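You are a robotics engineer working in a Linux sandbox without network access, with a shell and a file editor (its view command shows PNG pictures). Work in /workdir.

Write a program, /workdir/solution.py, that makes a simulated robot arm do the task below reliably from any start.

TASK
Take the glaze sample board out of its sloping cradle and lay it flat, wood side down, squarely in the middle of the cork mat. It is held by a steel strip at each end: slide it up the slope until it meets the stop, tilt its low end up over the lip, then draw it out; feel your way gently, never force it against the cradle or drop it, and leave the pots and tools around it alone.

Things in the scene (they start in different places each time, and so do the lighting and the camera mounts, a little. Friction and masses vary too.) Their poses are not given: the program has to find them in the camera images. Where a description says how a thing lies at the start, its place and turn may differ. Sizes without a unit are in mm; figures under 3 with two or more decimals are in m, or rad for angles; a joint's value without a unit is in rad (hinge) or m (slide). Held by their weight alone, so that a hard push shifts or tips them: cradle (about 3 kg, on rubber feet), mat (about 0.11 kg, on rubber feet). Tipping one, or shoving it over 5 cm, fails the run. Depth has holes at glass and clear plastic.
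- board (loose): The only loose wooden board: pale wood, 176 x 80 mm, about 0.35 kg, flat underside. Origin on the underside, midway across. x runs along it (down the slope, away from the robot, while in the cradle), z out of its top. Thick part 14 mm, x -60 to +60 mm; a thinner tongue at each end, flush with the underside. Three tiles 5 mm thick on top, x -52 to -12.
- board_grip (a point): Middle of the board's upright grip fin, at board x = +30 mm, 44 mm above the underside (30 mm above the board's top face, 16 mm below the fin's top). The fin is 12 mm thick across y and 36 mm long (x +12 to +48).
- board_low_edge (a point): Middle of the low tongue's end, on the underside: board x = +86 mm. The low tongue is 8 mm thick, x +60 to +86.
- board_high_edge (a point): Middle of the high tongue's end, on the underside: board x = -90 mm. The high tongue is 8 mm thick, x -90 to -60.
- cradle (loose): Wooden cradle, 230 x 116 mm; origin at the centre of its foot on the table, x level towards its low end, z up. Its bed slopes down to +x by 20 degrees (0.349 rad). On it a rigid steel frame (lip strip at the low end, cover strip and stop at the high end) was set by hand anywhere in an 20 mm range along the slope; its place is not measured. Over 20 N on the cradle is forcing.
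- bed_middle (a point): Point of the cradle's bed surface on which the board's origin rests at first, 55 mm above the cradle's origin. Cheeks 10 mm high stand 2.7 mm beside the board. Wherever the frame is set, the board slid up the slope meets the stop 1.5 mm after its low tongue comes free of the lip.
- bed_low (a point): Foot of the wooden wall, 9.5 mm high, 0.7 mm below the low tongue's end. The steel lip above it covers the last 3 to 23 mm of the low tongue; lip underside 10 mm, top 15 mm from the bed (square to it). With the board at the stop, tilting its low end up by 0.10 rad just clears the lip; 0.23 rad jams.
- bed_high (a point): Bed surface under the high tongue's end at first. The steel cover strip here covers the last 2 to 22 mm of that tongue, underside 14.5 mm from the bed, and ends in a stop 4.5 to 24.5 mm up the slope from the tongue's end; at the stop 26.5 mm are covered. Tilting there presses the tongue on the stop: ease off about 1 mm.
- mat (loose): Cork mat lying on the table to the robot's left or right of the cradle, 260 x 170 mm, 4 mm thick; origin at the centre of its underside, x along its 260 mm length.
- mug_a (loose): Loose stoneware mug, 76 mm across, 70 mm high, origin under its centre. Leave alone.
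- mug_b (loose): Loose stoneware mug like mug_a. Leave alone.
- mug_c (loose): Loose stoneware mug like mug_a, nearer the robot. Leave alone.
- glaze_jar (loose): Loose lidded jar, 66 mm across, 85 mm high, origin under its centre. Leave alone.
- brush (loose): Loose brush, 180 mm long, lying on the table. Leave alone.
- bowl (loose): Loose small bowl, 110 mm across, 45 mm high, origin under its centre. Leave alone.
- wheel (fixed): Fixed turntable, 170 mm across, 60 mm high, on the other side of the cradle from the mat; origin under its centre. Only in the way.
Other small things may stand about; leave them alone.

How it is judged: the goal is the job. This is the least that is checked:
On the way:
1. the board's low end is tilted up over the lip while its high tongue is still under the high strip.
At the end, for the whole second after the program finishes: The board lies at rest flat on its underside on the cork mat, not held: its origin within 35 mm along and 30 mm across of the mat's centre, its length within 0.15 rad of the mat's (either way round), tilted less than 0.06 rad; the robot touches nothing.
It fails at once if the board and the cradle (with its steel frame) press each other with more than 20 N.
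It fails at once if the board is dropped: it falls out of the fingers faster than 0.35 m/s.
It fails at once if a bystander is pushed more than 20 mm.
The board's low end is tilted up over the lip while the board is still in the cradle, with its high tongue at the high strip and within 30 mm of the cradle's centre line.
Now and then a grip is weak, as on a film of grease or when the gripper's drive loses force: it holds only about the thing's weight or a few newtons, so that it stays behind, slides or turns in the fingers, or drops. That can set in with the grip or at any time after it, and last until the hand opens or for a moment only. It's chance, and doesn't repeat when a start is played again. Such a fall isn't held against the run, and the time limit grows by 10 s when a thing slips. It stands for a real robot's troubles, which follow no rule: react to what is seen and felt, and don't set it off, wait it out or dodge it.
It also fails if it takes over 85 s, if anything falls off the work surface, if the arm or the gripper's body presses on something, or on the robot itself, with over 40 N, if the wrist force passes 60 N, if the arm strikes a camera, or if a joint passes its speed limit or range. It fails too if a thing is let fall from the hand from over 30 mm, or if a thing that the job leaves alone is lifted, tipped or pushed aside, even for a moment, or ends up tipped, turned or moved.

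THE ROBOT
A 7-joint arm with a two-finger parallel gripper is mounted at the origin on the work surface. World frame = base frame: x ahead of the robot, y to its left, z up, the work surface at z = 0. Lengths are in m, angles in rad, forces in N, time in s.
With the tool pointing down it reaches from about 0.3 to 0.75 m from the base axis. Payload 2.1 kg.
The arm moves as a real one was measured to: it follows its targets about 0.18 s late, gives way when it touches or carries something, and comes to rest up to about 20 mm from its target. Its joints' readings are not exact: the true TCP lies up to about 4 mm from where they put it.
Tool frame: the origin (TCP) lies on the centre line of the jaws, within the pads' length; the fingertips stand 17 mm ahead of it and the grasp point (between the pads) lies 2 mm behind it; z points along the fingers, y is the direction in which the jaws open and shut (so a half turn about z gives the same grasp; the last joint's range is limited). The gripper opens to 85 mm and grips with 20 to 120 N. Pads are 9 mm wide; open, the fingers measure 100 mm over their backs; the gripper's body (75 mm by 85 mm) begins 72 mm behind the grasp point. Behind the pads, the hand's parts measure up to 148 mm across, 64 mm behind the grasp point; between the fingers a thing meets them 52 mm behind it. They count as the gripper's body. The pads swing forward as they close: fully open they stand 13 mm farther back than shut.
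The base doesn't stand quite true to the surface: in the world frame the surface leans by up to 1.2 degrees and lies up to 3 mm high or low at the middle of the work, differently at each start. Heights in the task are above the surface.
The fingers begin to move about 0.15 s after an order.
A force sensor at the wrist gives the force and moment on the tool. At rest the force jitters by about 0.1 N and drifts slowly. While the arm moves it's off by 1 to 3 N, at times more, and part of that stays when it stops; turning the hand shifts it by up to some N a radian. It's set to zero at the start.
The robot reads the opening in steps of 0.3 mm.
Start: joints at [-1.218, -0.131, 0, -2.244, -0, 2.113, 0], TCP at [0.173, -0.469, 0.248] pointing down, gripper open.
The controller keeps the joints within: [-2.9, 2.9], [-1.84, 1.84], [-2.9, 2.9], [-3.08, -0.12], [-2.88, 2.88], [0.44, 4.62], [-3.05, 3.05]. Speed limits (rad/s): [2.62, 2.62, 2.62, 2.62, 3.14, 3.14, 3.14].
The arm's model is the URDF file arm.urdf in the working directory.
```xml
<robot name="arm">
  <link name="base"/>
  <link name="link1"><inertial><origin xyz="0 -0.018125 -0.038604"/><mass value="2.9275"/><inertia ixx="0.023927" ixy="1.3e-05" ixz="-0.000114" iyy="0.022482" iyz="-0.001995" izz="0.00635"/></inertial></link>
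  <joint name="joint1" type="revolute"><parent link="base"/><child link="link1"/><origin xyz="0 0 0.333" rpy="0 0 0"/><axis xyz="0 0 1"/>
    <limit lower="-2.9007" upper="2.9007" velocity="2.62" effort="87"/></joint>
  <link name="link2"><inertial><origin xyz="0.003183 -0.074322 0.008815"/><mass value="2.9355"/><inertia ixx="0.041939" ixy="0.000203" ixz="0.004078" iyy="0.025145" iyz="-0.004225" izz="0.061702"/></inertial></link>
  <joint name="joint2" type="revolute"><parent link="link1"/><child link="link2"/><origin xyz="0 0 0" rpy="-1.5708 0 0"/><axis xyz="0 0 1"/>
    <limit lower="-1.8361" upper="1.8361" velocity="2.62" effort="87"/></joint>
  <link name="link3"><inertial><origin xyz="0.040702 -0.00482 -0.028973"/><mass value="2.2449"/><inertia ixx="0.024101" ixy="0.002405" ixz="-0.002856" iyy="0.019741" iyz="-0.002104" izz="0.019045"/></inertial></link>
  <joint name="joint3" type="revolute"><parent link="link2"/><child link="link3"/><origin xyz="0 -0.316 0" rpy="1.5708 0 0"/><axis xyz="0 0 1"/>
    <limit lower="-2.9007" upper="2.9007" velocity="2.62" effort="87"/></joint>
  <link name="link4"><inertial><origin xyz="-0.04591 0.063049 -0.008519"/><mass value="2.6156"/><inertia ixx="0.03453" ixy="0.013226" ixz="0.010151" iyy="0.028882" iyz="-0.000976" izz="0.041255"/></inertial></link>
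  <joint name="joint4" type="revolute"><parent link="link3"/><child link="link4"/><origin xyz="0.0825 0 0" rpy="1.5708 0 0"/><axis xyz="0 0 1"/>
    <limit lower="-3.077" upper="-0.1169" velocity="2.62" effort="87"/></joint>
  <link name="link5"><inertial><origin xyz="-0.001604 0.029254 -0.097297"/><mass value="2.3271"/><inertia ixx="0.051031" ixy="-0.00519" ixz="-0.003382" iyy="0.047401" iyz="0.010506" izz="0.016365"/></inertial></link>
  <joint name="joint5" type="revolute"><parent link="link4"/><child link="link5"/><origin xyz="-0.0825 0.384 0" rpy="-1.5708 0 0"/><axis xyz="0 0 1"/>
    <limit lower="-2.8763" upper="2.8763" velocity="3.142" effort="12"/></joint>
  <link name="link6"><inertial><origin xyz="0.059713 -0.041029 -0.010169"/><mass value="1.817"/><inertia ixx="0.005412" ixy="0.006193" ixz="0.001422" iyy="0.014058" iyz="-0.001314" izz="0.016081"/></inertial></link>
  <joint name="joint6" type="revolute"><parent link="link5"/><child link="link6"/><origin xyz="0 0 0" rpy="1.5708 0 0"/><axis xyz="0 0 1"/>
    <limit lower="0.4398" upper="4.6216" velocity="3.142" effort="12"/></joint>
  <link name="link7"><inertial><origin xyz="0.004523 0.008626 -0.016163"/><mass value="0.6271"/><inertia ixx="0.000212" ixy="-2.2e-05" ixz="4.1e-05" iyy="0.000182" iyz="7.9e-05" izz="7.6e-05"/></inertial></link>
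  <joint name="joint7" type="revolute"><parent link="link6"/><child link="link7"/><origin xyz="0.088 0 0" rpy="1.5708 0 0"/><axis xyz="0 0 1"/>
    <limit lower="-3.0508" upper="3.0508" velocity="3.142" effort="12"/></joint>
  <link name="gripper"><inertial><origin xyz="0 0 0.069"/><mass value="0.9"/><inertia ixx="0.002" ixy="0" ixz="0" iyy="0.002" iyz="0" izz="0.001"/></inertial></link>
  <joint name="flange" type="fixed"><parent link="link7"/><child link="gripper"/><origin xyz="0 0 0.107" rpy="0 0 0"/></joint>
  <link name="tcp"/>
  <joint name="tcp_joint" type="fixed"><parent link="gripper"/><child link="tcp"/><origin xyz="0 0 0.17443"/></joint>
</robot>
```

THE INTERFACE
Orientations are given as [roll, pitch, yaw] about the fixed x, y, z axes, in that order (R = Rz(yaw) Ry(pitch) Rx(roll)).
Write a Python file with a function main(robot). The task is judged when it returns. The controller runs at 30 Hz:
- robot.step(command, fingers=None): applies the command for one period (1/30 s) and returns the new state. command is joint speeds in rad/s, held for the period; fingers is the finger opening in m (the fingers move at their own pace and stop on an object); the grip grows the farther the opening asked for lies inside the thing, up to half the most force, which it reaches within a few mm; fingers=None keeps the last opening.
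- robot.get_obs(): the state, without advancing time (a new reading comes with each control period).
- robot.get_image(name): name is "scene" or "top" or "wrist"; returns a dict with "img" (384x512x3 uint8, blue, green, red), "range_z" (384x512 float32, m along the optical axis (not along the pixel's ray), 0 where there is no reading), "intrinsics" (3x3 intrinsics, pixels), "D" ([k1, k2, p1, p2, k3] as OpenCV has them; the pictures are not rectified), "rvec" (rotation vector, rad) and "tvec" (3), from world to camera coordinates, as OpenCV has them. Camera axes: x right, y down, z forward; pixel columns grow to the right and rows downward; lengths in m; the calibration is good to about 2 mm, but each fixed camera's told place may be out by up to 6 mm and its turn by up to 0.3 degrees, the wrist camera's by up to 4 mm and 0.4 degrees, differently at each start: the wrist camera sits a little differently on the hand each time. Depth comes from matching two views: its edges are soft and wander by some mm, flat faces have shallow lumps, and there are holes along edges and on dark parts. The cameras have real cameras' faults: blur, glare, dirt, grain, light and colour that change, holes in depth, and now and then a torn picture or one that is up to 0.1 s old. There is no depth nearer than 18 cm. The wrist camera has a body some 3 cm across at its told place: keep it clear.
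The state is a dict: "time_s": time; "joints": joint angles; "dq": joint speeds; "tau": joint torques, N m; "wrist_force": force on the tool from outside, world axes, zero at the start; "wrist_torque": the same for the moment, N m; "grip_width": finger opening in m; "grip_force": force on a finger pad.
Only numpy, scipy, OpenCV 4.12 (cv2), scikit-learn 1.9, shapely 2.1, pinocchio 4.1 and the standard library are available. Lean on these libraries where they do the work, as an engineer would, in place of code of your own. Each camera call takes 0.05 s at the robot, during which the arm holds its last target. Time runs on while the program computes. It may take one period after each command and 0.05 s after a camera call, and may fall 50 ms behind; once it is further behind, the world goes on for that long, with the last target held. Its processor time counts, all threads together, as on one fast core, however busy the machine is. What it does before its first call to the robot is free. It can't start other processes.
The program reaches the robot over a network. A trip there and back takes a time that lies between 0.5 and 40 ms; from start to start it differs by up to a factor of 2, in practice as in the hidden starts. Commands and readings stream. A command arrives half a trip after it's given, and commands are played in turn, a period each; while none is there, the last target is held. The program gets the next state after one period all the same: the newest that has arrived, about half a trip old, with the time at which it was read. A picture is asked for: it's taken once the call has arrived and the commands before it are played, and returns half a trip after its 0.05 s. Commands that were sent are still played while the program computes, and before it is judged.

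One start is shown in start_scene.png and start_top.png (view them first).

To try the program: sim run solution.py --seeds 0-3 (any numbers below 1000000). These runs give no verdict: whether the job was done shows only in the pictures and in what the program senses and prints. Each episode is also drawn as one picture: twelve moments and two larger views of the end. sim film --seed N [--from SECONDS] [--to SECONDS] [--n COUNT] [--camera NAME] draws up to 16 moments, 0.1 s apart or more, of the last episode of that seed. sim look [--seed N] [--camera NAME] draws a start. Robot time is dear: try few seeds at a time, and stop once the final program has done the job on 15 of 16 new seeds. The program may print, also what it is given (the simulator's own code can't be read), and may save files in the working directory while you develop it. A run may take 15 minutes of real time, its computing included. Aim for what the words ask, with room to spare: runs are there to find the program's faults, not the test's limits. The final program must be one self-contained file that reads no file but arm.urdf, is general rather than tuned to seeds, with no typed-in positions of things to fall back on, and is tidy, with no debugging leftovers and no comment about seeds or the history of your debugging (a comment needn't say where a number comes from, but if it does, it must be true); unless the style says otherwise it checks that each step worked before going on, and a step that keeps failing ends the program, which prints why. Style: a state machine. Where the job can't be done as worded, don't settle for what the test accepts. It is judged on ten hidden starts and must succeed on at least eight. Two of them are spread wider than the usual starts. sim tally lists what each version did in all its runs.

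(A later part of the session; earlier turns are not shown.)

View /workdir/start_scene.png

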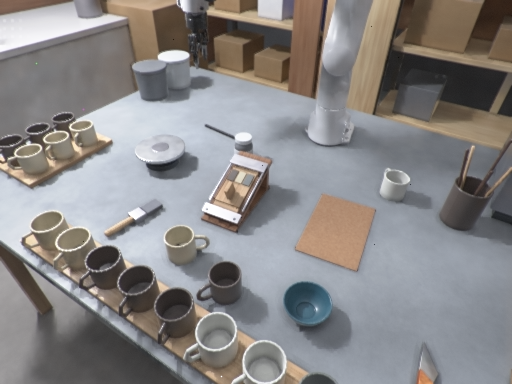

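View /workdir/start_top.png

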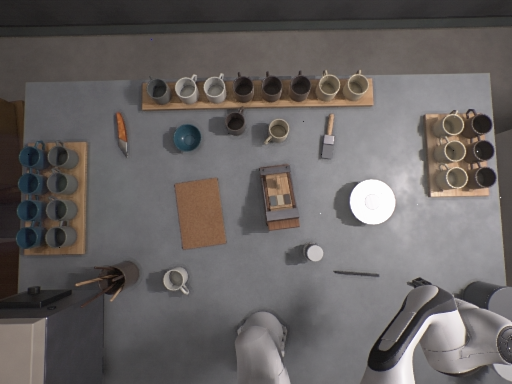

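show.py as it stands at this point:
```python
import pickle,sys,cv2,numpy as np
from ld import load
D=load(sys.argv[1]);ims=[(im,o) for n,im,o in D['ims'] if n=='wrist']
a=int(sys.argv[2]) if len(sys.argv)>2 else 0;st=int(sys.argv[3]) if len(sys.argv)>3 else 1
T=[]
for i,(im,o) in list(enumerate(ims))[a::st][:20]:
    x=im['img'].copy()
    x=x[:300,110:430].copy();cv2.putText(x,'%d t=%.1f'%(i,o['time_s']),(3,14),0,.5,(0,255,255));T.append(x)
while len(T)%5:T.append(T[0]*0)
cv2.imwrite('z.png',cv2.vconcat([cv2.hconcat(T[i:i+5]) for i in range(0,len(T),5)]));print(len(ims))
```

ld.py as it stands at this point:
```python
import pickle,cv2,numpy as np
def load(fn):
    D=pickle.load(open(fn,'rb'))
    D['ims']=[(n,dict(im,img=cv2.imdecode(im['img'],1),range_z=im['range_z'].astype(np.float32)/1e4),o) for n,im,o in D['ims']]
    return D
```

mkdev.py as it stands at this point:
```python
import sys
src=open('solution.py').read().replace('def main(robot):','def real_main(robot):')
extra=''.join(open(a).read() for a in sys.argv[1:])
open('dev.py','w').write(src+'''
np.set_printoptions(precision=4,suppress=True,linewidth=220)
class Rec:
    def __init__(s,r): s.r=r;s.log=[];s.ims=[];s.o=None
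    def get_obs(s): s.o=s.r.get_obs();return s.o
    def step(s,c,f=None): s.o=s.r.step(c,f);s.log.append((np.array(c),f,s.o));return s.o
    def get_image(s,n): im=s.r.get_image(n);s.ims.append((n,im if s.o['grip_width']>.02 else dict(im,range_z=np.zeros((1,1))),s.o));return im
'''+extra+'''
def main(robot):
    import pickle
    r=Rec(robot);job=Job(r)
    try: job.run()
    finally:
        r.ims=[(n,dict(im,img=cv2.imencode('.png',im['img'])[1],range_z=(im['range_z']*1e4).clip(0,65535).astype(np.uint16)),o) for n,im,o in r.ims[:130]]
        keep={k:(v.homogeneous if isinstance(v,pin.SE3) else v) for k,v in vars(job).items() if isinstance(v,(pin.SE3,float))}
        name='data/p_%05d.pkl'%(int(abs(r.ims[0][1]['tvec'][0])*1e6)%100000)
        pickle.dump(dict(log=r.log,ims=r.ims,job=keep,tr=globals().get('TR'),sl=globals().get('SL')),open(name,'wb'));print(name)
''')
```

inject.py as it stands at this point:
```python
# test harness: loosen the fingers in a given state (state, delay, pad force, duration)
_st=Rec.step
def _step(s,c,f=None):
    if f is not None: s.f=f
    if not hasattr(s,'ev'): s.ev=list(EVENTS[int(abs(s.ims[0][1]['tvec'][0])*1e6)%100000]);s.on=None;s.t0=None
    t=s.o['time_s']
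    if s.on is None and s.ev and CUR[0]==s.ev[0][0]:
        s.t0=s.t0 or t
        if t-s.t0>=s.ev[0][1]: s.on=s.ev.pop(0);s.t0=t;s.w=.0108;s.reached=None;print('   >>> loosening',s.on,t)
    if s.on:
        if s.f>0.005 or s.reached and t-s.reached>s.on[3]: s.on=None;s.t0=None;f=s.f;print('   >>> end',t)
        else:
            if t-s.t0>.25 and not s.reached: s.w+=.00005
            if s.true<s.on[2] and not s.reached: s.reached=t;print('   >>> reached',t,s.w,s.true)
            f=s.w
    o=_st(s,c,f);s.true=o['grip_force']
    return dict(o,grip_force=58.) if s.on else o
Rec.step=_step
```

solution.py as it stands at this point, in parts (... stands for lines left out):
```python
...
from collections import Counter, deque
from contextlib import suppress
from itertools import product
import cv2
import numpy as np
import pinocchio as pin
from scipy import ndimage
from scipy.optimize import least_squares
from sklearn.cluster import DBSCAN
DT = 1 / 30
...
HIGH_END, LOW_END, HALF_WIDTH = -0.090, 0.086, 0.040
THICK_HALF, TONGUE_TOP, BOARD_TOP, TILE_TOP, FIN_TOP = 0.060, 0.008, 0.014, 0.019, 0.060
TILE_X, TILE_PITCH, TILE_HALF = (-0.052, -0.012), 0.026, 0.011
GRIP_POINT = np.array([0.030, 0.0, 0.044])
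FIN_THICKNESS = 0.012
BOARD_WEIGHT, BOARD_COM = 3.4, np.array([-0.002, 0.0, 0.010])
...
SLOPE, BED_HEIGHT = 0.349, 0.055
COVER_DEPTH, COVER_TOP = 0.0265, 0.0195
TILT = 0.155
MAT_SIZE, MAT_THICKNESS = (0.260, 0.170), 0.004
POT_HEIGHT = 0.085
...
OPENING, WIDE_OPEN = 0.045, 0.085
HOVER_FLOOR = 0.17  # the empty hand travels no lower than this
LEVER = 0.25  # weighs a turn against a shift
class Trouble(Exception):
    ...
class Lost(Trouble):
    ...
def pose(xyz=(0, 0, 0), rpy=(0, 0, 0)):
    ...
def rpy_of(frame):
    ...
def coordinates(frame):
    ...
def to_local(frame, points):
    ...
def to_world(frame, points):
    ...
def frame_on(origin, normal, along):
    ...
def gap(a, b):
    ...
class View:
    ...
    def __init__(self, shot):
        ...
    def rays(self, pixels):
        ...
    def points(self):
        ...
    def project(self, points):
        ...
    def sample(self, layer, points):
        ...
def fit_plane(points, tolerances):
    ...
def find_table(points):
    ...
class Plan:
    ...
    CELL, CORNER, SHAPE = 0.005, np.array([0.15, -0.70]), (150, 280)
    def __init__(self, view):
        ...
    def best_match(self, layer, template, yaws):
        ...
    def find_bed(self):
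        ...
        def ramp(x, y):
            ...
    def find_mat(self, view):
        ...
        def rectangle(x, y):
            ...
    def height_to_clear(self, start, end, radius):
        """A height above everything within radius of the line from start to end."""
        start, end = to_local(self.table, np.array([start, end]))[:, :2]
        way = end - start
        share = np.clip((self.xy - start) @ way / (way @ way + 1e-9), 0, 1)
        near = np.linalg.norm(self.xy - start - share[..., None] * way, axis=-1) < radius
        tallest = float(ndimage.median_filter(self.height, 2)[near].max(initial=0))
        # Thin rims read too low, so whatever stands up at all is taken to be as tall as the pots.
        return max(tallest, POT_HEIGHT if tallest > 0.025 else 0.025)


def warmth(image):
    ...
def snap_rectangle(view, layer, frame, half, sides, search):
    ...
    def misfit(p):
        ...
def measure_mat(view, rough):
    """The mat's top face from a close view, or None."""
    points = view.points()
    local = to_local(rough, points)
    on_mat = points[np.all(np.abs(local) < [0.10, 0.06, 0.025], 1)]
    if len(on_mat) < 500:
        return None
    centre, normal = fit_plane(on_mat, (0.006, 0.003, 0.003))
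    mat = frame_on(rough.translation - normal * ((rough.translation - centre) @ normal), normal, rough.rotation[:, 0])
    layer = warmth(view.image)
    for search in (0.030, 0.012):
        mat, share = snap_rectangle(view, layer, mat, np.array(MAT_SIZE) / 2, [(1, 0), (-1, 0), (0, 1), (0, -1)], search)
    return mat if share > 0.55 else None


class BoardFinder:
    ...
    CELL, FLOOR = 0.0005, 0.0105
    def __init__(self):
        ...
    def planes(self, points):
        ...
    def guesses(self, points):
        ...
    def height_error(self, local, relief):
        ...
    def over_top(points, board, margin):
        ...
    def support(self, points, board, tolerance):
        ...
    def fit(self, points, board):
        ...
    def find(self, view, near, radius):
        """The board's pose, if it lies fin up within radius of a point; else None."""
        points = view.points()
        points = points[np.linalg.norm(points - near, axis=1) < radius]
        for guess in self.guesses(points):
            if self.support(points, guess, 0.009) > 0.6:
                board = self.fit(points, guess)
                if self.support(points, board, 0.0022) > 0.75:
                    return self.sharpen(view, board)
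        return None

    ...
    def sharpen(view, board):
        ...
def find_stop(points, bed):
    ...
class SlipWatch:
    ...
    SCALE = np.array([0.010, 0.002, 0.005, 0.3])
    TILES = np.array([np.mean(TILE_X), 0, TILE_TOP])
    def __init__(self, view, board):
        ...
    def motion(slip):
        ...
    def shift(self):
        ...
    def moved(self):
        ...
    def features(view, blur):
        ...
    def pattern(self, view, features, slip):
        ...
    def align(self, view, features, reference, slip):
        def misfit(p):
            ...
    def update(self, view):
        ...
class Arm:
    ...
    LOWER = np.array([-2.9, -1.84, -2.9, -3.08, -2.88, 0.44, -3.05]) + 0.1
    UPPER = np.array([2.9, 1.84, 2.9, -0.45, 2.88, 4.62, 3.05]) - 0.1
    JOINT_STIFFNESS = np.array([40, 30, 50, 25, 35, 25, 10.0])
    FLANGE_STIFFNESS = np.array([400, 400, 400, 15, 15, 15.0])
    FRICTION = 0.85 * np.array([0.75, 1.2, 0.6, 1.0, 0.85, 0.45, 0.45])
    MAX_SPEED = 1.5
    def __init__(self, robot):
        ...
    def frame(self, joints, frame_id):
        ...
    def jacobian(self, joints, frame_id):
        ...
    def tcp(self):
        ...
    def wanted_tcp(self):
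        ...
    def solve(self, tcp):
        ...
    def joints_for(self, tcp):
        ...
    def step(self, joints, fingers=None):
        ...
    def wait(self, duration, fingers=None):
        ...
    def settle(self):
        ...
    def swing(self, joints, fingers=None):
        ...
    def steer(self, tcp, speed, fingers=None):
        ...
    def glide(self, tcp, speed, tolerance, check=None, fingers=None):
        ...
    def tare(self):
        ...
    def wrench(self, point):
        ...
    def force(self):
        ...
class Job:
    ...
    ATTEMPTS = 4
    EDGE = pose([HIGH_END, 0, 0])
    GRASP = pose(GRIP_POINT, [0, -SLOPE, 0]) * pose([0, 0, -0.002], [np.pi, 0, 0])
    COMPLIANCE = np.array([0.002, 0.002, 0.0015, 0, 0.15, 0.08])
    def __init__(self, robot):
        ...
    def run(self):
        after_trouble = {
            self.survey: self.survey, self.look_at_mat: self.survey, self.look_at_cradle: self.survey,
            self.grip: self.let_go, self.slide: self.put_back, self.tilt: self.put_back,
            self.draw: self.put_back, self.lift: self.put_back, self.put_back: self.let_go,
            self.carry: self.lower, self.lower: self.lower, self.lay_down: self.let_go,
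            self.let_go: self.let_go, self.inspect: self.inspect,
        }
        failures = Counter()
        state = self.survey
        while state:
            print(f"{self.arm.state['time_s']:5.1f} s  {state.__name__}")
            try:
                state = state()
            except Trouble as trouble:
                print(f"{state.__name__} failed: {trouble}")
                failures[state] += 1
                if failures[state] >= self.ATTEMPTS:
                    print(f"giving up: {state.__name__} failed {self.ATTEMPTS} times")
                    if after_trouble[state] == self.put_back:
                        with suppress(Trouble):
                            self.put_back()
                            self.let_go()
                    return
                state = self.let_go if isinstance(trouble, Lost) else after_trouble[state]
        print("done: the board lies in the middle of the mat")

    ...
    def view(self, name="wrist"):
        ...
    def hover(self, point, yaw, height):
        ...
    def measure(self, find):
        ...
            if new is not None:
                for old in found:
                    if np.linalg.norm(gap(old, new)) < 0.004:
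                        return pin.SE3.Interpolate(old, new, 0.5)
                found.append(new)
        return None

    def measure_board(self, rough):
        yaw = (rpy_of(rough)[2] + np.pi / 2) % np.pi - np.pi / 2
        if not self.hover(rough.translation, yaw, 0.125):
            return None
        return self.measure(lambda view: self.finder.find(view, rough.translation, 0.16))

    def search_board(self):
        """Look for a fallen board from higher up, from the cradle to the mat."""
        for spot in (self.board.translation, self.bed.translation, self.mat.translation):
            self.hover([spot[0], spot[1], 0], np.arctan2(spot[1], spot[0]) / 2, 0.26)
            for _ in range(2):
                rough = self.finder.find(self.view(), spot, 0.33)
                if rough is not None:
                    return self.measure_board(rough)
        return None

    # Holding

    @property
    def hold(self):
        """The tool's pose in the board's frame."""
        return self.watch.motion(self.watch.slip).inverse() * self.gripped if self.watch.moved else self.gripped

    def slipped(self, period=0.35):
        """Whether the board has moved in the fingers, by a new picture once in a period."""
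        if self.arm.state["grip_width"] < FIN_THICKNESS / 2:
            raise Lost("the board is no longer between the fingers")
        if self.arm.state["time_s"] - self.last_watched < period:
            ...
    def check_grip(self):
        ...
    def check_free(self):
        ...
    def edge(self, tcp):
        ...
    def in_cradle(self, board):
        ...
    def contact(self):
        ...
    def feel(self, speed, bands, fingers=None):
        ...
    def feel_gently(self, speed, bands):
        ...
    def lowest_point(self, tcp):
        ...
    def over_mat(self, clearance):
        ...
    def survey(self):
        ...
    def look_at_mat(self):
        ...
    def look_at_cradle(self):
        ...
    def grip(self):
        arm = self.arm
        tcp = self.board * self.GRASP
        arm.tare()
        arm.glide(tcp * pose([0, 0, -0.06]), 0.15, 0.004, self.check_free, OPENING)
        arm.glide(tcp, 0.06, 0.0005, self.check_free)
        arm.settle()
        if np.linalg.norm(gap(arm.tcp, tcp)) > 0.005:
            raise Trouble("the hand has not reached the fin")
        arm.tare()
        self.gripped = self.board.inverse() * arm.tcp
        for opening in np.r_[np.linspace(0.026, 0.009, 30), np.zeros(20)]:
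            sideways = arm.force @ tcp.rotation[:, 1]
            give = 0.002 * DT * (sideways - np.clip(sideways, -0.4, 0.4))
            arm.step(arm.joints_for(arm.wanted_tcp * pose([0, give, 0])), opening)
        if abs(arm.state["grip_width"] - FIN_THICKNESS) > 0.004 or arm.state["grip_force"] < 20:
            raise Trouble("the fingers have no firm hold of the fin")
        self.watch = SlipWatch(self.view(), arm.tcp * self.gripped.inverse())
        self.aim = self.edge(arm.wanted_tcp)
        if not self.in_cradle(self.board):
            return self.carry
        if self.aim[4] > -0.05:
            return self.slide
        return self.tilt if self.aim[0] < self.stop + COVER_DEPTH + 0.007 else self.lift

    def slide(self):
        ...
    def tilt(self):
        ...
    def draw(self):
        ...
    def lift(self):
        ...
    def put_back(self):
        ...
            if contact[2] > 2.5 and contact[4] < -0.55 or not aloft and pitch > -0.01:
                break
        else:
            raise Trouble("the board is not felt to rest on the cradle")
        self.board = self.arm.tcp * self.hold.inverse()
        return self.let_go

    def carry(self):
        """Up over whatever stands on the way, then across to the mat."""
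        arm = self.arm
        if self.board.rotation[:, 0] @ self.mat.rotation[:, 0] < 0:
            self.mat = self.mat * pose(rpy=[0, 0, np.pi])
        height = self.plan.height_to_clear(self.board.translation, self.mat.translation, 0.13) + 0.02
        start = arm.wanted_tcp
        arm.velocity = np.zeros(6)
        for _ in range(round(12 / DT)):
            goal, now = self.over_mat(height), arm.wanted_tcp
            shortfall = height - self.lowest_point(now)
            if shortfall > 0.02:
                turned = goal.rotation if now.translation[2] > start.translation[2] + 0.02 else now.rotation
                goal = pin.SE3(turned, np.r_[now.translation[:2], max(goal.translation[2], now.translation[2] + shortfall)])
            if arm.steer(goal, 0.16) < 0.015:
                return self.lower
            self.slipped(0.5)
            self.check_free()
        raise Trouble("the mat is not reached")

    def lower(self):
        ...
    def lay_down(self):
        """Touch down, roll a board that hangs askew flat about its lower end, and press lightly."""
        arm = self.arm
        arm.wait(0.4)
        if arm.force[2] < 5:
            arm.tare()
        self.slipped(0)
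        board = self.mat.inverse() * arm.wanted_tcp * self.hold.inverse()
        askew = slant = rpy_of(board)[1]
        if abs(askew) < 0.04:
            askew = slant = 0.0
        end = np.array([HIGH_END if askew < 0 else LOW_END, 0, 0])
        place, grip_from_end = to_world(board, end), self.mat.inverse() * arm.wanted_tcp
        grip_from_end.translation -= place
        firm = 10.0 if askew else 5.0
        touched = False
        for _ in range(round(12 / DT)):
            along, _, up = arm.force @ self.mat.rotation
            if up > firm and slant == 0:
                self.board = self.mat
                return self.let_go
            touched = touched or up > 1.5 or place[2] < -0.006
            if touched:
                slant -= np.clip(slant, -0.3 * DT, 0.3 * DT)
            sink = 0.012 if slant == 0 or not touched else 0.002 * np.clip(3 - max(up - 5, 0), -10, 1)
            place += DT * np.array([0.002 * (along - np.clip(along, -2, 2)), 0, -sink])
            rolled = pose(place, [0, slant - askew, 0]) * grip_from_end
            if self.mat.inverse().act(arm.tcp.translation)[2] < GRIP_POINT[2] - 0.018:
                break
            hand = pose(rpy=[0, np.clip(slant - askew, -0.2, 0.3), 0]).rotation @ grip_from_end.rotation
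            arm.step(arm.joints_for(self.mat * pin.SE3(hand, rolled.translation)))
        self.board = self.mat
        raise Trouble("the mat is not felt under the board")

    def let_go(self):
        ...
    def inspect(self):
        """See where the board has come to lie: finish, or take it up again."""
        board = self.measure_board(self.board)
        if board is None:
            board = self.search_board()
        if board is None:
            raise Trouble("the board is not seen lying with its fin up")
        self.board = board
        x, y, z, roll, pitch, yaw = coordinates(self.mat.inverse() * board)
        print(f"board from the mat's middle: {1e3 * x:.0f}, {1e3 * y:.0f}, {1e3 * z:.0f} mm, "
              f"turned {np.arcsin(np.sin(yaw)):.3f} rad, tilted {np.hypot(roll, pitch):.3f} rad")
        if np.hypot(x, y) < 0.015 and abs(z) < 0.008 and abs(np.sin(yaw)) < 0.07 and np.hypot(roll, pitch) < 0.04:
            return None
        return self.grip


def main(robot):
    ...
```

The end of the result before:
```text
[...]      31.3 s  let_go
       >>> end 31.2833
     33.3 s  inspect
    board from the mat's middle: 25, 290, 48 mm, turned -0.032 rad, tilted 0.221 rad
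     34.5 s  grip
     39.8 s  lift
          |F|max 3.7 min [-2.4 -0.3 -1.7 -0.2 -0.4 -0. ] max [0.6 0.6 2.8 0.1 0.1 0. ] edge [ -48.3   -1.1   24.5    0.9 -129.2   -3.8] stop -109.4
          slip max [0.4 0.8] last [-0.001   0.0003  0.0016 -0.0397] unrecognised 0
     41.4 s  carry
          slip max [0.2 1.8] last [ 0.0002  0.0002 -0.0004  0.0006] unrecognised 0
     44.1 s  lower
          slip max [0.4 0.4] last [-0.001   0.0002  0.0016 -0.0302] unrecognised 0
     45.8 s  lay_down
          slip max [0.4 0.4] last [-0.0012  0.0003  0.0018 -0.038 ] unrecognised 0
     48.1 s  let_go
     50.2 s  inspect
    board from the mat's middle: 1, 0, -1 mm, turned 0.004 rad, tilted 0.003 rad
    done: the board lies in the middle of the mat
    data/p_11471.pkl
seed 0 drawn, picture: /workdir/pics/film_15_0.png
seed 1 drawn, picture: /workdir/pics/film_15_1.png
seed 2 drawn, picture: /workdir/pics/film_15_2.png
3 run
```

```bash
cd /workdir; sim film --seed 0 --from 22.6 --to 25.6 --n 12;sim film --seed 1 --from 22.2 --to 29 --n 16; python3 show.py data/p_21414.pkl 38; python3 - <<'E'
from ld import *
np.set_printoptions(precision=2,suppress=True)
for fn,a,b in (('p_21414',22,24),('p_00038',22.5,24.1)):
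  D=load('/workdir/data/%s.pkl'%fn)
  for c,f,o in D['log'][::2]:
    if a<o['time_s']<b: print(round(o['time_s'],2),round(o['grip_width'],4),round(o['grip_force'],1),o['wrist_force'],o['wrist_torque'])
E
```

View /workdir/pics/part_4_0.png

View /workdir/pics/part_5_1.png

View /workdir/z.png

```text
picture: /workdir/pics/part_4_0.png
picture: /workdir/pics/part_5_1.png
74
22.11 0.0111 29.0 [ 0.85  5.74 -3.45] [0.03 0.51 0.08]
22.18 0.0111 26.9 [ 0.22  6.53 -3.73] [0.14 0.56 0.1 ]
22.24 0.0111 26.2 [ 1.2   5.7  -2.81] [0.08 0.55 0.1 ]
22.31 0.0111 23.6 [ 1.05  5.   -3.23] [0.05 0.52 0.11]
22.38 0.0114 20.9 [ 0.53  3.77 -2.5 ] [-0.06  0.5   0.07]
22.44 0.0114 18.2 [ 1.38  3.24 -2.17] [-0.15  0.5   0.05]
22.51 0.0114 15.5 [ 0.45  2.79 -2.12] [-0.13  0.53  0.05]
22.63 0.0117 10.7 [-0.32  4.82 -2.07] [0.1  0.69 0.1 ]
22.7 0.0117 9.0 [-0.2   4.46 -2.55] [0.12 0.75 0.11]
22.77 0.0117 6.9 [-0.04  5.05 -2.  ] [0.08 0.78 0.1 ]
22.83 0.0119 4.1 [ 0.37  5.15 -2.53] [0.04 0.78 0.09]
22.9 0.0119 1.6 [ 0.91  4.27 -1.43] [-0.03  0.66  0.06]
22.97 0.0119 0.0 [0.79 4.25 0.88] [-0.05  0.45  0.07]
23.03 0.0122 0.0 [0.76 4.32 0.92] [-0.04  0.42  0.07]
23.23 0.0122 0.0 [0.62 5.74 1.15] [0.15 0.51 0.12]
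23.29 0.0122 0.0 [0.18 5.08 2.02] [0.08 0.49 0.09]
23.36 0.0122 0.0 [0.29 4.59 1.45] [0.03 0.45 0.09]
23.43 0.0122 0.0 [0.93 4.11 0.93] [-0.04  0.45  0.06]
23.49 0.0122 0.0 [0.74 2.35 0.49] [-0.09  0.46  0.03]
23.56 0.0122 0.0 [0.05 4.24 0.65] [-0.03  0.49  0.05]
23.75 0.0122 0.0 [-0.31  5.55  1.07] [0.14 0.53 0.12]
23.82 0.0122 0.0 [0.12 5.39 1.58] [0.17 0.53 0.13]
23.88 0.0122 0.0 [0.29 5.41 1.56] [0.08 0.49 0.1 ]
23.95 0.0122 0.0 [0.48 5.44 1.99] [0.01 0.48 0.09]
22.52 0.0111 21.9 [-6.17 -3.14 -4.41] [-0.3   0.8   0.02]
22.65 0.0114 16.8 [-7.04 -3.47 -4.52] [-0.2   0.82  0.05]
22.72 0.0114 14.2 [-6.54 -2.6  -4.89] [-0.07  0.86  0.09]
22.78 0.0114 14.1 [-6.61 -3.26 -5.46] [-0.14  0.86  0.06]
22.85 0.0117 11.6 [-5.97 -2.93 -5.2 ] [-0.19  0.85  0.07]
22.92 0.0117 9.0 [-6.68 -3.87 -4.03] [-0.27  0.9   0.03]
22.98 0.0117 6.3 [-7.67 -4.46 -4.79] [-0.35  0.97  0.02]
23.05 0.0119 3.5 [-7.59 -4.89 -3.69] [-0.36  1.04  0.01]
23.26 0.0122 5.4 [-7.29 -0.89 -4.68] [0.39 0.99 0.2 ]
23.32 0.0122 0.3 [-6.77 -2.12 -2.87] [-0.09  0.82  0.09]
23.39 0.0122 0.0 [-6.82 -2.38 -2.67] [-0.11  0.79  0.08]
23.46 0.0122 0.0 [-6.34 -3.5  -2.25] [-0.2   0.77  0.04]
23.52 0.0122 0.0 [-5.83 -3.1  -3.3 ] [-0.23  0.74  0.02]
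23.73 0.0122 0.0 [-6.21 -3.47 -0.48] [-0.2   0.69  0.03]
23.79 0.0122 0.0 [-5.7  -2.84 -0.44] [-0.19  0.7   0.05]
23.86 0.0122 0.0 [-6.28 -3.56 -1.09] [-0.24  0.79  0.02]
23.93 0.0087 0.0 [-5.95 -4.05 -1.37] [-0.24  0.72  0.03]
23.99 0.0005 0.0 [-6.1  -4.41 -2.08] [-0.27  0.75  0.01]
24.06 0.0 0.0 [-6.12 -4.09 -2.88] [-0.27  0.73  0.  ]
```

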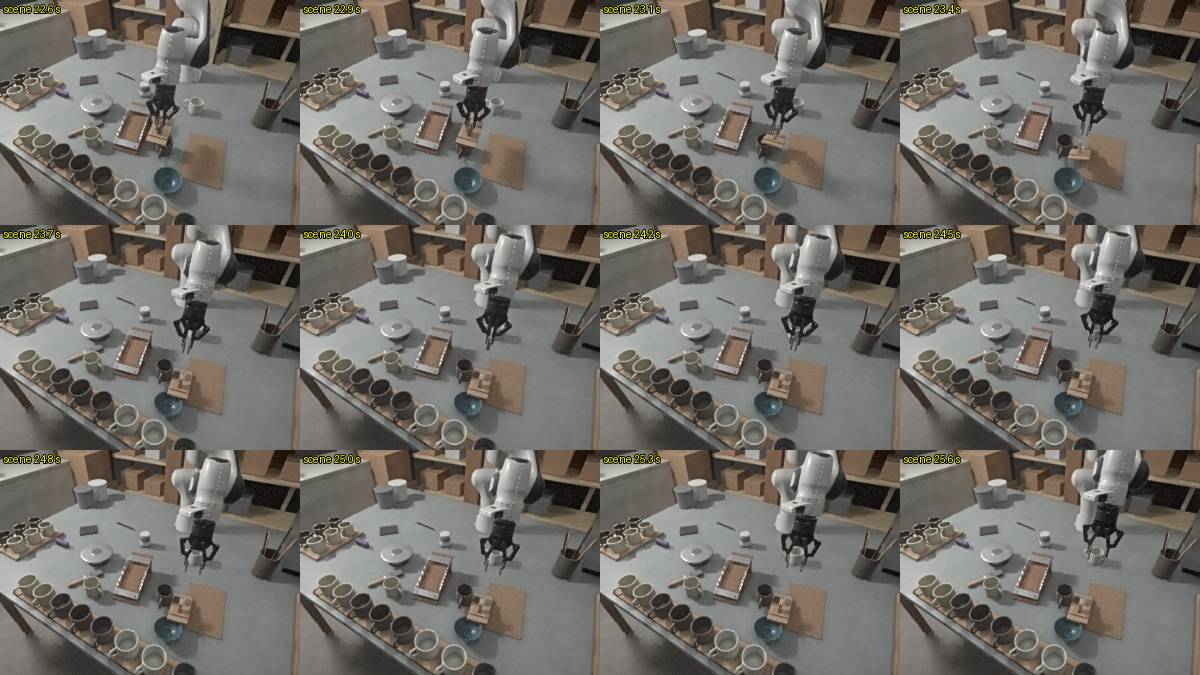

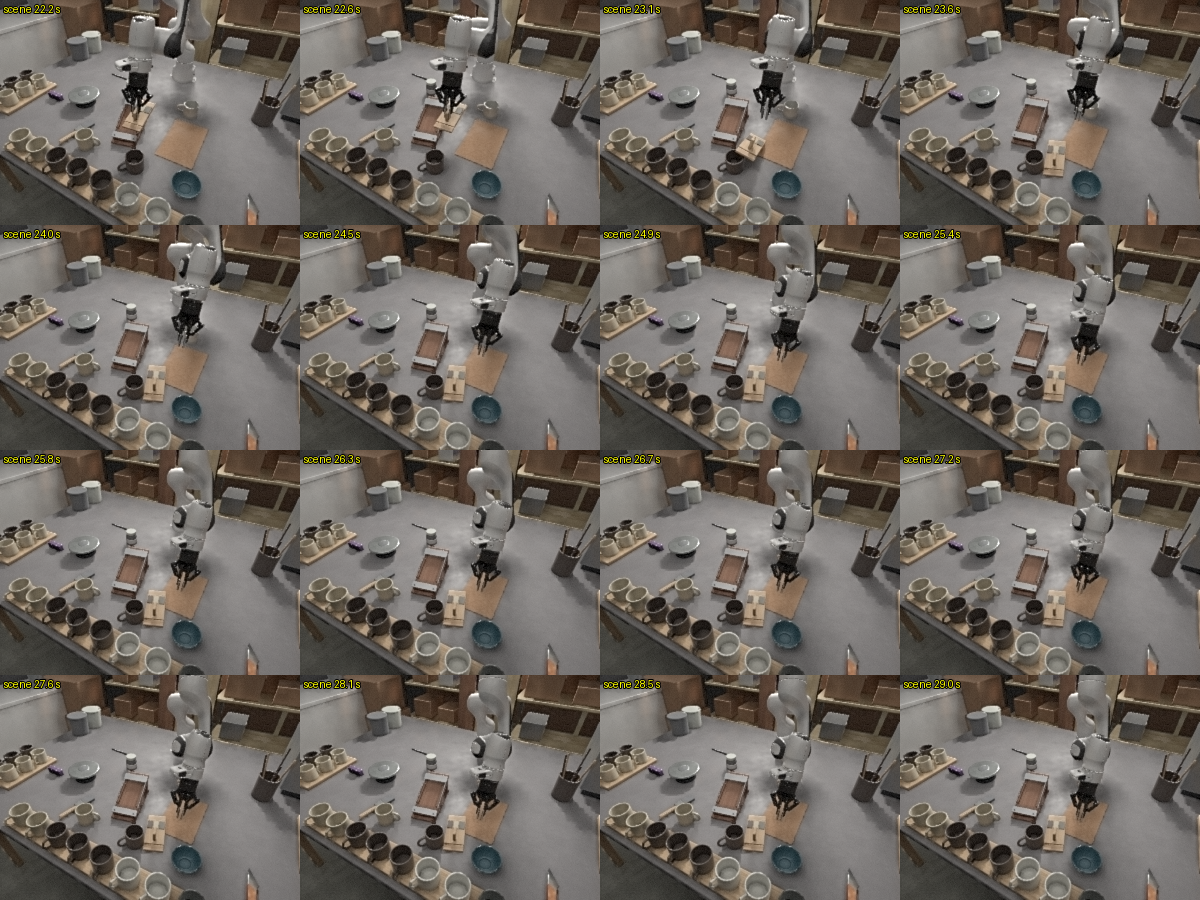

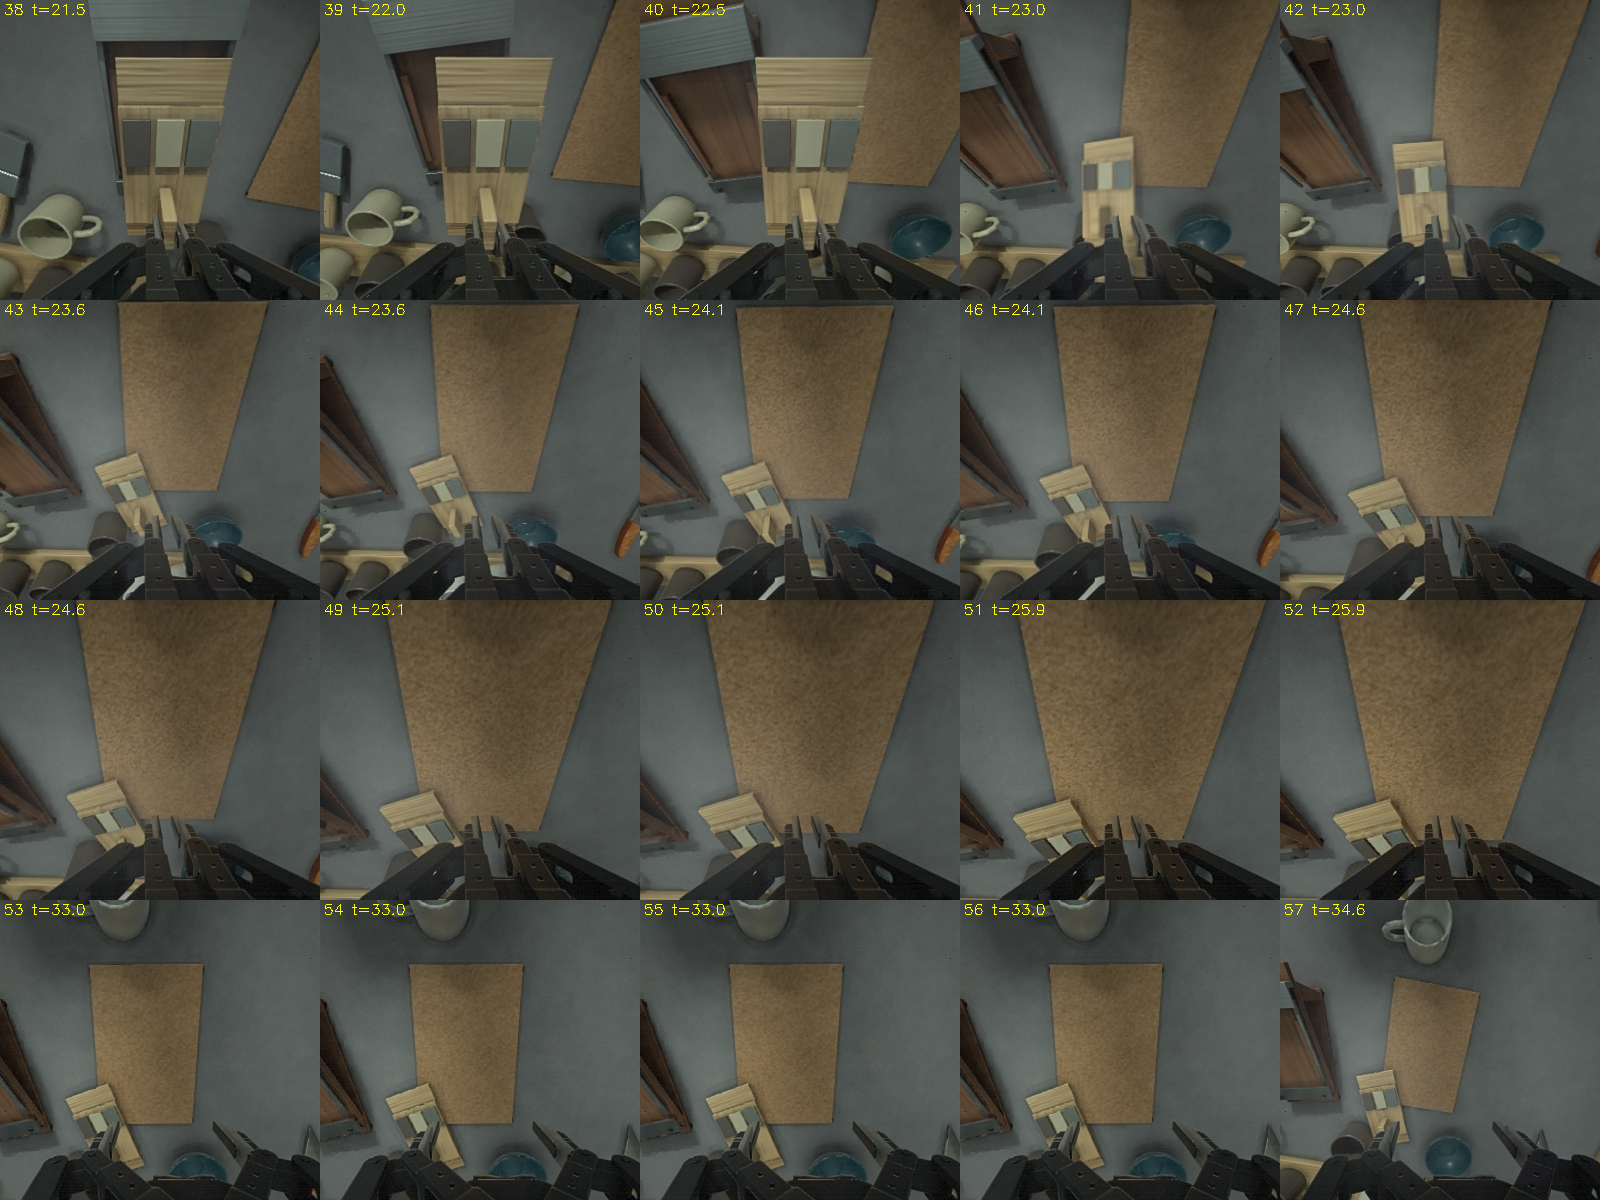

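```bash
cd /workdir; python3 - <<'E'
s=open('solution.py').read()
def rep(a,b):
    global s
    assert s.count(a)==1,(s.count(a),a);s=s.replace(a,b)
rep('''    layer = warmth(view.image)
    for search in (0.030, 0.012):
''','''    return snap_mat(view, mat)


def snap_mat(view, mat):
    """The mat's top face, moved in its plane onto the edges in the picture, or None."""
    layer = warmth(view.image)
    for search in (0.030, 0.012):
''')
rep('''        tallest = float(ndimage.median_filter(self.height, 2)[near].max(initial=0))
        # Thin rims read too low, so whatever stands up at all is taken to be as tall as the pots.
        return max(tallest, POT_HEIGHT if tallest > 0.025 else 0.025)''','''        # Thin rims read too low and glass not at all, so it is never less than the pots' height.
        return float(ndimage.median_filter(self.height, 3)[near].max(initial=POT_HEIGHT))''')
rep('''within radius of a point; else None."""
        points = view.points()
        points = points[np.linalg.norm(points - near, axis=1) < radius]''','''within radius of a point, as seen from above; else None."""
        points = view.points()
        points = points[np.linalg.norm(points[:, :2] - near[:2], axis=1) < radius]''')
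a=s.index('    def measure_board(');b=s.index('    # Holding')
s=s[:a]+'''    def measure_board(self, rough):
        """The board's pose as seen from close above it, or None."""
        for _ in range(2):
            yaw = (rpy_of(rough)[2] + np.pi / 2) % np.pi - np.pi / 2
            if not self.hover(rough.translation, yaw, 0.125):
                return None
            board = self.measure(lambda view: self.finder.find(view, rough.translation, 0.2))
            if board is None or np.linalg.norm(board.translation - rough.translation) < 0.06:
                break
            rough = board
        return board

    def search_board(self):
        """Look for a fallen board from higher up."""
        for spot in (self.board.translation, self.bed.translation, self.mat.translation):
            if self.hover([spot[0], spot[1], 0], np.arctan2(spot[1], spot[0]) / 2, 0.26):
                for radius in (0.25, 0.35):
                    rough = self.finder.find(self.view(), spot, radius)
                    if rough is not None:
                        return self.measure_board(rough) or rough
        return None

'''+s[b:]
rep("self.carry: self.lower, self.lower: self.lower, self.lay_down: self.let_go,\n            self.let_go: self.let_go, self.inspect: self.inspect,",
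    "self.pick_up: self.let_go, self.carry: self.carry, self.lower: self.lower,\n            self.lay_down: self.let_go, self.let_go: self.let_go, self.inspect: self.inspect,")
rep('''        if not self.in_cradle(self.board):
            return self.carry''','''        if not self.in_cradle(self.board):
            return self.pick_up''')
rep('''    def carry(self):''','''    def pick_up(self):
        """Raise a board that lies outside the cradle a little, and see that it comes along."""
        def check():
            self.check_free()
            self.check_grip()

        arm = self.arm
        start = arm.wanted_tcp
        try:
            arm.glide(pose([0, 0, 0.025]) * start, 0.04, 0.004, check)
        except Trouble:
            arm.glide(start, 0.04, 0.001)
            raise
        return self.carry

    def carry(self):''')
rep('''        arm.velocity = np.zeros(6)
        for _ in range(round(12 / DT)):
            goal, now''','''        arm.velocity = np.zeros(6)
        arm.tare()
        for _ in range(round(12 / DT)):
            goal, now''')
rep('''        if arm.force[2] < 5:
            arm.tare()
''','''        arm.tare()
''')
rep('''        self.board = board
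        x, y, z, roll''','''        self.board = board
        if np.linalg.norm(board.translation - self.mat.translation) < 0.05:
            self.mat = self.measure(lambda view: snap_mat(view, self.mat)) or self.mat
        x, y, z, roll''')
open('solution.py','w').write(s)
s=open('inject.py').read()
s=s.replace("s.w=.0108;s.reached=None;","s.w=s.on[2];s.reached=t;").replace("            if t-s.t0>.25 and not s.reached: s.w+=.00005\n            if s.true<s.on[2] and not s.reached: s.reached=t;print('   >>> reached',t,s.w,s.true)\n","").replace("print('   >>> end',t)","print('   >>> end',t,s.true)")
open('inject.py','w').write(s)
import pinocchio as pin;print(bool(pin.SE3.Identity()))
E
cat > ev.py <<'E'
EVENTS={11471:[('tilt',1.2,.0119,99),('carry',1.,.01180,.45)],21414:[('carry',.5,.01175,99)]}
E
python3 mkdev.py trace.py ev.py inject.py; sim run dev.py --seeds 1-2
```

```text
True
seed 1: ran (36.43 s, 0.8 s of it while the program computed)
  peaks (forces smoothed over 0.04 s; joint_speed as a share of its limit): {'wrist_N': 12.27, 'joint_speed': 0.35}
  printed:
      0.0 s  survey
      0.0 s  look_at_mat
      3.4 s  look_at_cradle
      5.5 s  grip
      9.9 s  slide
          |F|max 7.7 min [-3.4 -0.7  2.  -0.1 -0.6 -0. ] max [7.3 1.1 4.3 0.2 0.1 0.1] edge [-103.5    1.8    1.    -2.4   -7.4    1.9] stop -104.8
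          slip max [0.2 0.4] last [-0.0005 -0.      0.0009 -0.0194] unrecognised 0
     13.6 s  tilt
          |F|max 8.3 min [ 1.8 -0.4  1.8  0.  -0.1 -0. ] max [7.9 1.5 3.7 0.2 0.2 0.2] edge [-102.4    2.3    1.    -2.4 -145.4    4. ] stop -104.8
          slip max [0.2 0.6] last [-0.0003 -0.0001  0.0006 -0.0011] unrecognised 0
     16.8 s  draw
          |F|max 4.0 min [-2.5 -0.8  0.5 -0.1 -0.2 -0. ] max [2.8 0.2 3.3 0.2 0.1 0. ] edge [ -67.9    2.9    1.2   -0.1 -151.1    4.7] stop -104.8
          slip max [0.1 1. ] last [-0.0002  0.      0.0006 -0.0102] unrecognised 0
     19.8 s  lift
          |F|max 1.6 min [-1.5 -0.8 -0.7 -0.1 -0.1 -0. ] max [-0.   0.1  0.3  0.2  0.2  0. ] edge [ -63.6    2.7   26.     1.3 -154.8    3.4] stop -104.8
          slip max [0.2 2.5] last [ 0.0002  0.0002 -0.0004 -0.0302] unrecognised 0
     21.0 s  carry
       >>> loosening ('carry', 0.5, 0.01175, 99) 21.525
          slip max [15.8 47.3] last [ 0.002  -0.0004 -0.0063 -0.6577] unrecognised 0
     24.4 s  lower
          slip max [15.3 47.1] last [ 0.0023 -0.0005 -0.0055 -0.6444] unrecognised 0
     26.5 s  lay_down
          slip max [15.1 45.7] last [ 0.0016 -0.0005 -0.0051 -0.658 ] unrecognised 0
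     30.9 s  let_go
       >>> end 30.9167 7.059839218854904
     33.1 s  inspect
    board from the mat's middle: -0, -3, -0 mm, turned 0.001 rad, tilted 0.001 rad
    done: the board lies in the middle of the mat
    data/p_21414.pkl
seed 2: ran (73.09 s, 9.33 s of it while the program computed)
  peaks (forces smoothed over 0.04 s; joint_speed as a share of its limit): {'wrist_N': 9.46, 'joint_speed': 0.28}
  printed:
      0.0 s  survey
      0.0 s  look_at_mat
      2.3 s  look_at_cradle
      4.1 s  grip
      8.6 s  slide
          |F|max 7.3 min [-3.1 -1.3  1.4 -0.  -0.7 -0.2] max [7.  0.3 4.6 0.1 0.1 0. ] edge [-108.9   -0.1    1.2    0.5   -6.4    4.1] stop -109.4
          slip max [0.1 0.6] last [ 0.0002  0.0001 -0.0003 -0.0028] unrecognised 0
     13.2 s  tilt
       >>> loosening ('tilt', 1.2, 0.0119, 99) 14.4833
          |F|max 7.4 min [ 0.9 -1.1  1.  -0.3 -0.1 -0.1] max [7.2 0.7 2.7 0.2 0.2 0. ] edge [-114.4    0.    -2.4    3.5  -59.6    0.9] stop -109.4
          slip max [6.1 3.1] last [ 0.0078  0.     -0.0032  0.0427] unrecognised 0
    tilt failed: the board has slipped in the fingers
     14.9 s  put_back
          |F|max 4.5 min [-0.9 -0.   0.4 -0.1 -0.6 -0. ] max [ 0.9  0.6  4.5  0.  -0.   0.1] edge [-117.     0.3    1.5    2.7  -24.6   -4.3] stop -109.4
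     15.8 s  let_go
       >>> end 15.85 2.819937542080879
     17.8 s  inspect
    board from the mat's middle: -33, 292, 58 mm, turned -0.028 rad, tilted 0.348 rad
     19.0 s  grip
     23.9 s  slide
          |F|max 7.5 min [-2.7 -0.8  0.2 -0.1 -0.6 -0.1] max [ 7.5 -0.3  4.1  0.   0.  -0. ] edge [-109.1    0.3    1.9    2.5  -10.1    0.3] stop -109.4
          slip max [0.2 0.7] last [ 0.0001 -0.0001 -0.0003 -0.0065] unrecognised 0
     26.1 s  tilt
          |F|max 7.7 min [ 2.3 -0.8 -0.1 -0.2 -0.1 -0.1] max [7.7 1.  3.1 0.  0.3 0.1] edge [-107.5    0.2    0.2    1.8 -140.6    0.5] stop -109.4
          slip max [0.2 0.8] last [ 0.0001  0.0001 -0.0001  0.0022] unrecognised 0
     29.2 s  draw
          |F|max 3.2 min [-2.4 -0.2  0.6 -0.2 -0.  -0. ] max [1.8 0.7 3.1 0.1 0.2 0.1] edge [ -72.4    0.4    1.     3.3 -153.3   -2.7] stop -109.4
          slip max [0.2 0.6] last [-0.0007  0.0001  0.0013 -0.0304] unrecognised 0
     32.2 s  lift
          |F|max 1.5 min [-1.3 -0.1 -1.3 -0.2 -0.1 -0. ] max [-0.2  0.6  0.7  0.1  0.2  0. ] edge [ -68.4    0.1   24.8    1.  -155.6   -0.9] stop -109.4
          slip max [0.2 1.2] last [ 0.0003  0.0001 -0.0005 -0.0009] unrecognised 0
     33.5 s  carry
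       >>> loosening ('carry', 1.0, 0.0118, 0.45) 34.4833
       >>> end 34.95 2.8487642481923103
          slip max [0.1 1.9] last [ 0.0004  0.0003 -0.0009 -0.0126] unrecognised 0
    carry failed: the board is no longer between the fingers
     35.2 s  let_go
     36.8 s  inspect
    inspect failed: the board is not seen lying with its fin up
     44.7 s  inspect
    inspect failed: the board is not seen lying with its fin up
     53.0 s  inspect
    inspect failed: the board is not seen lying with its fin up
     61.6 s  inspect
    inspect failed: the board is not seen lying with its fin up
    giving up: inspect failed 4 times
    data/p_11471.pkl
seed 1 drawn, picture: /workdir/pics/film_17_1.png
seed 2 drawn, picture: /workdir/pics/film_17_2.png
2 run
```

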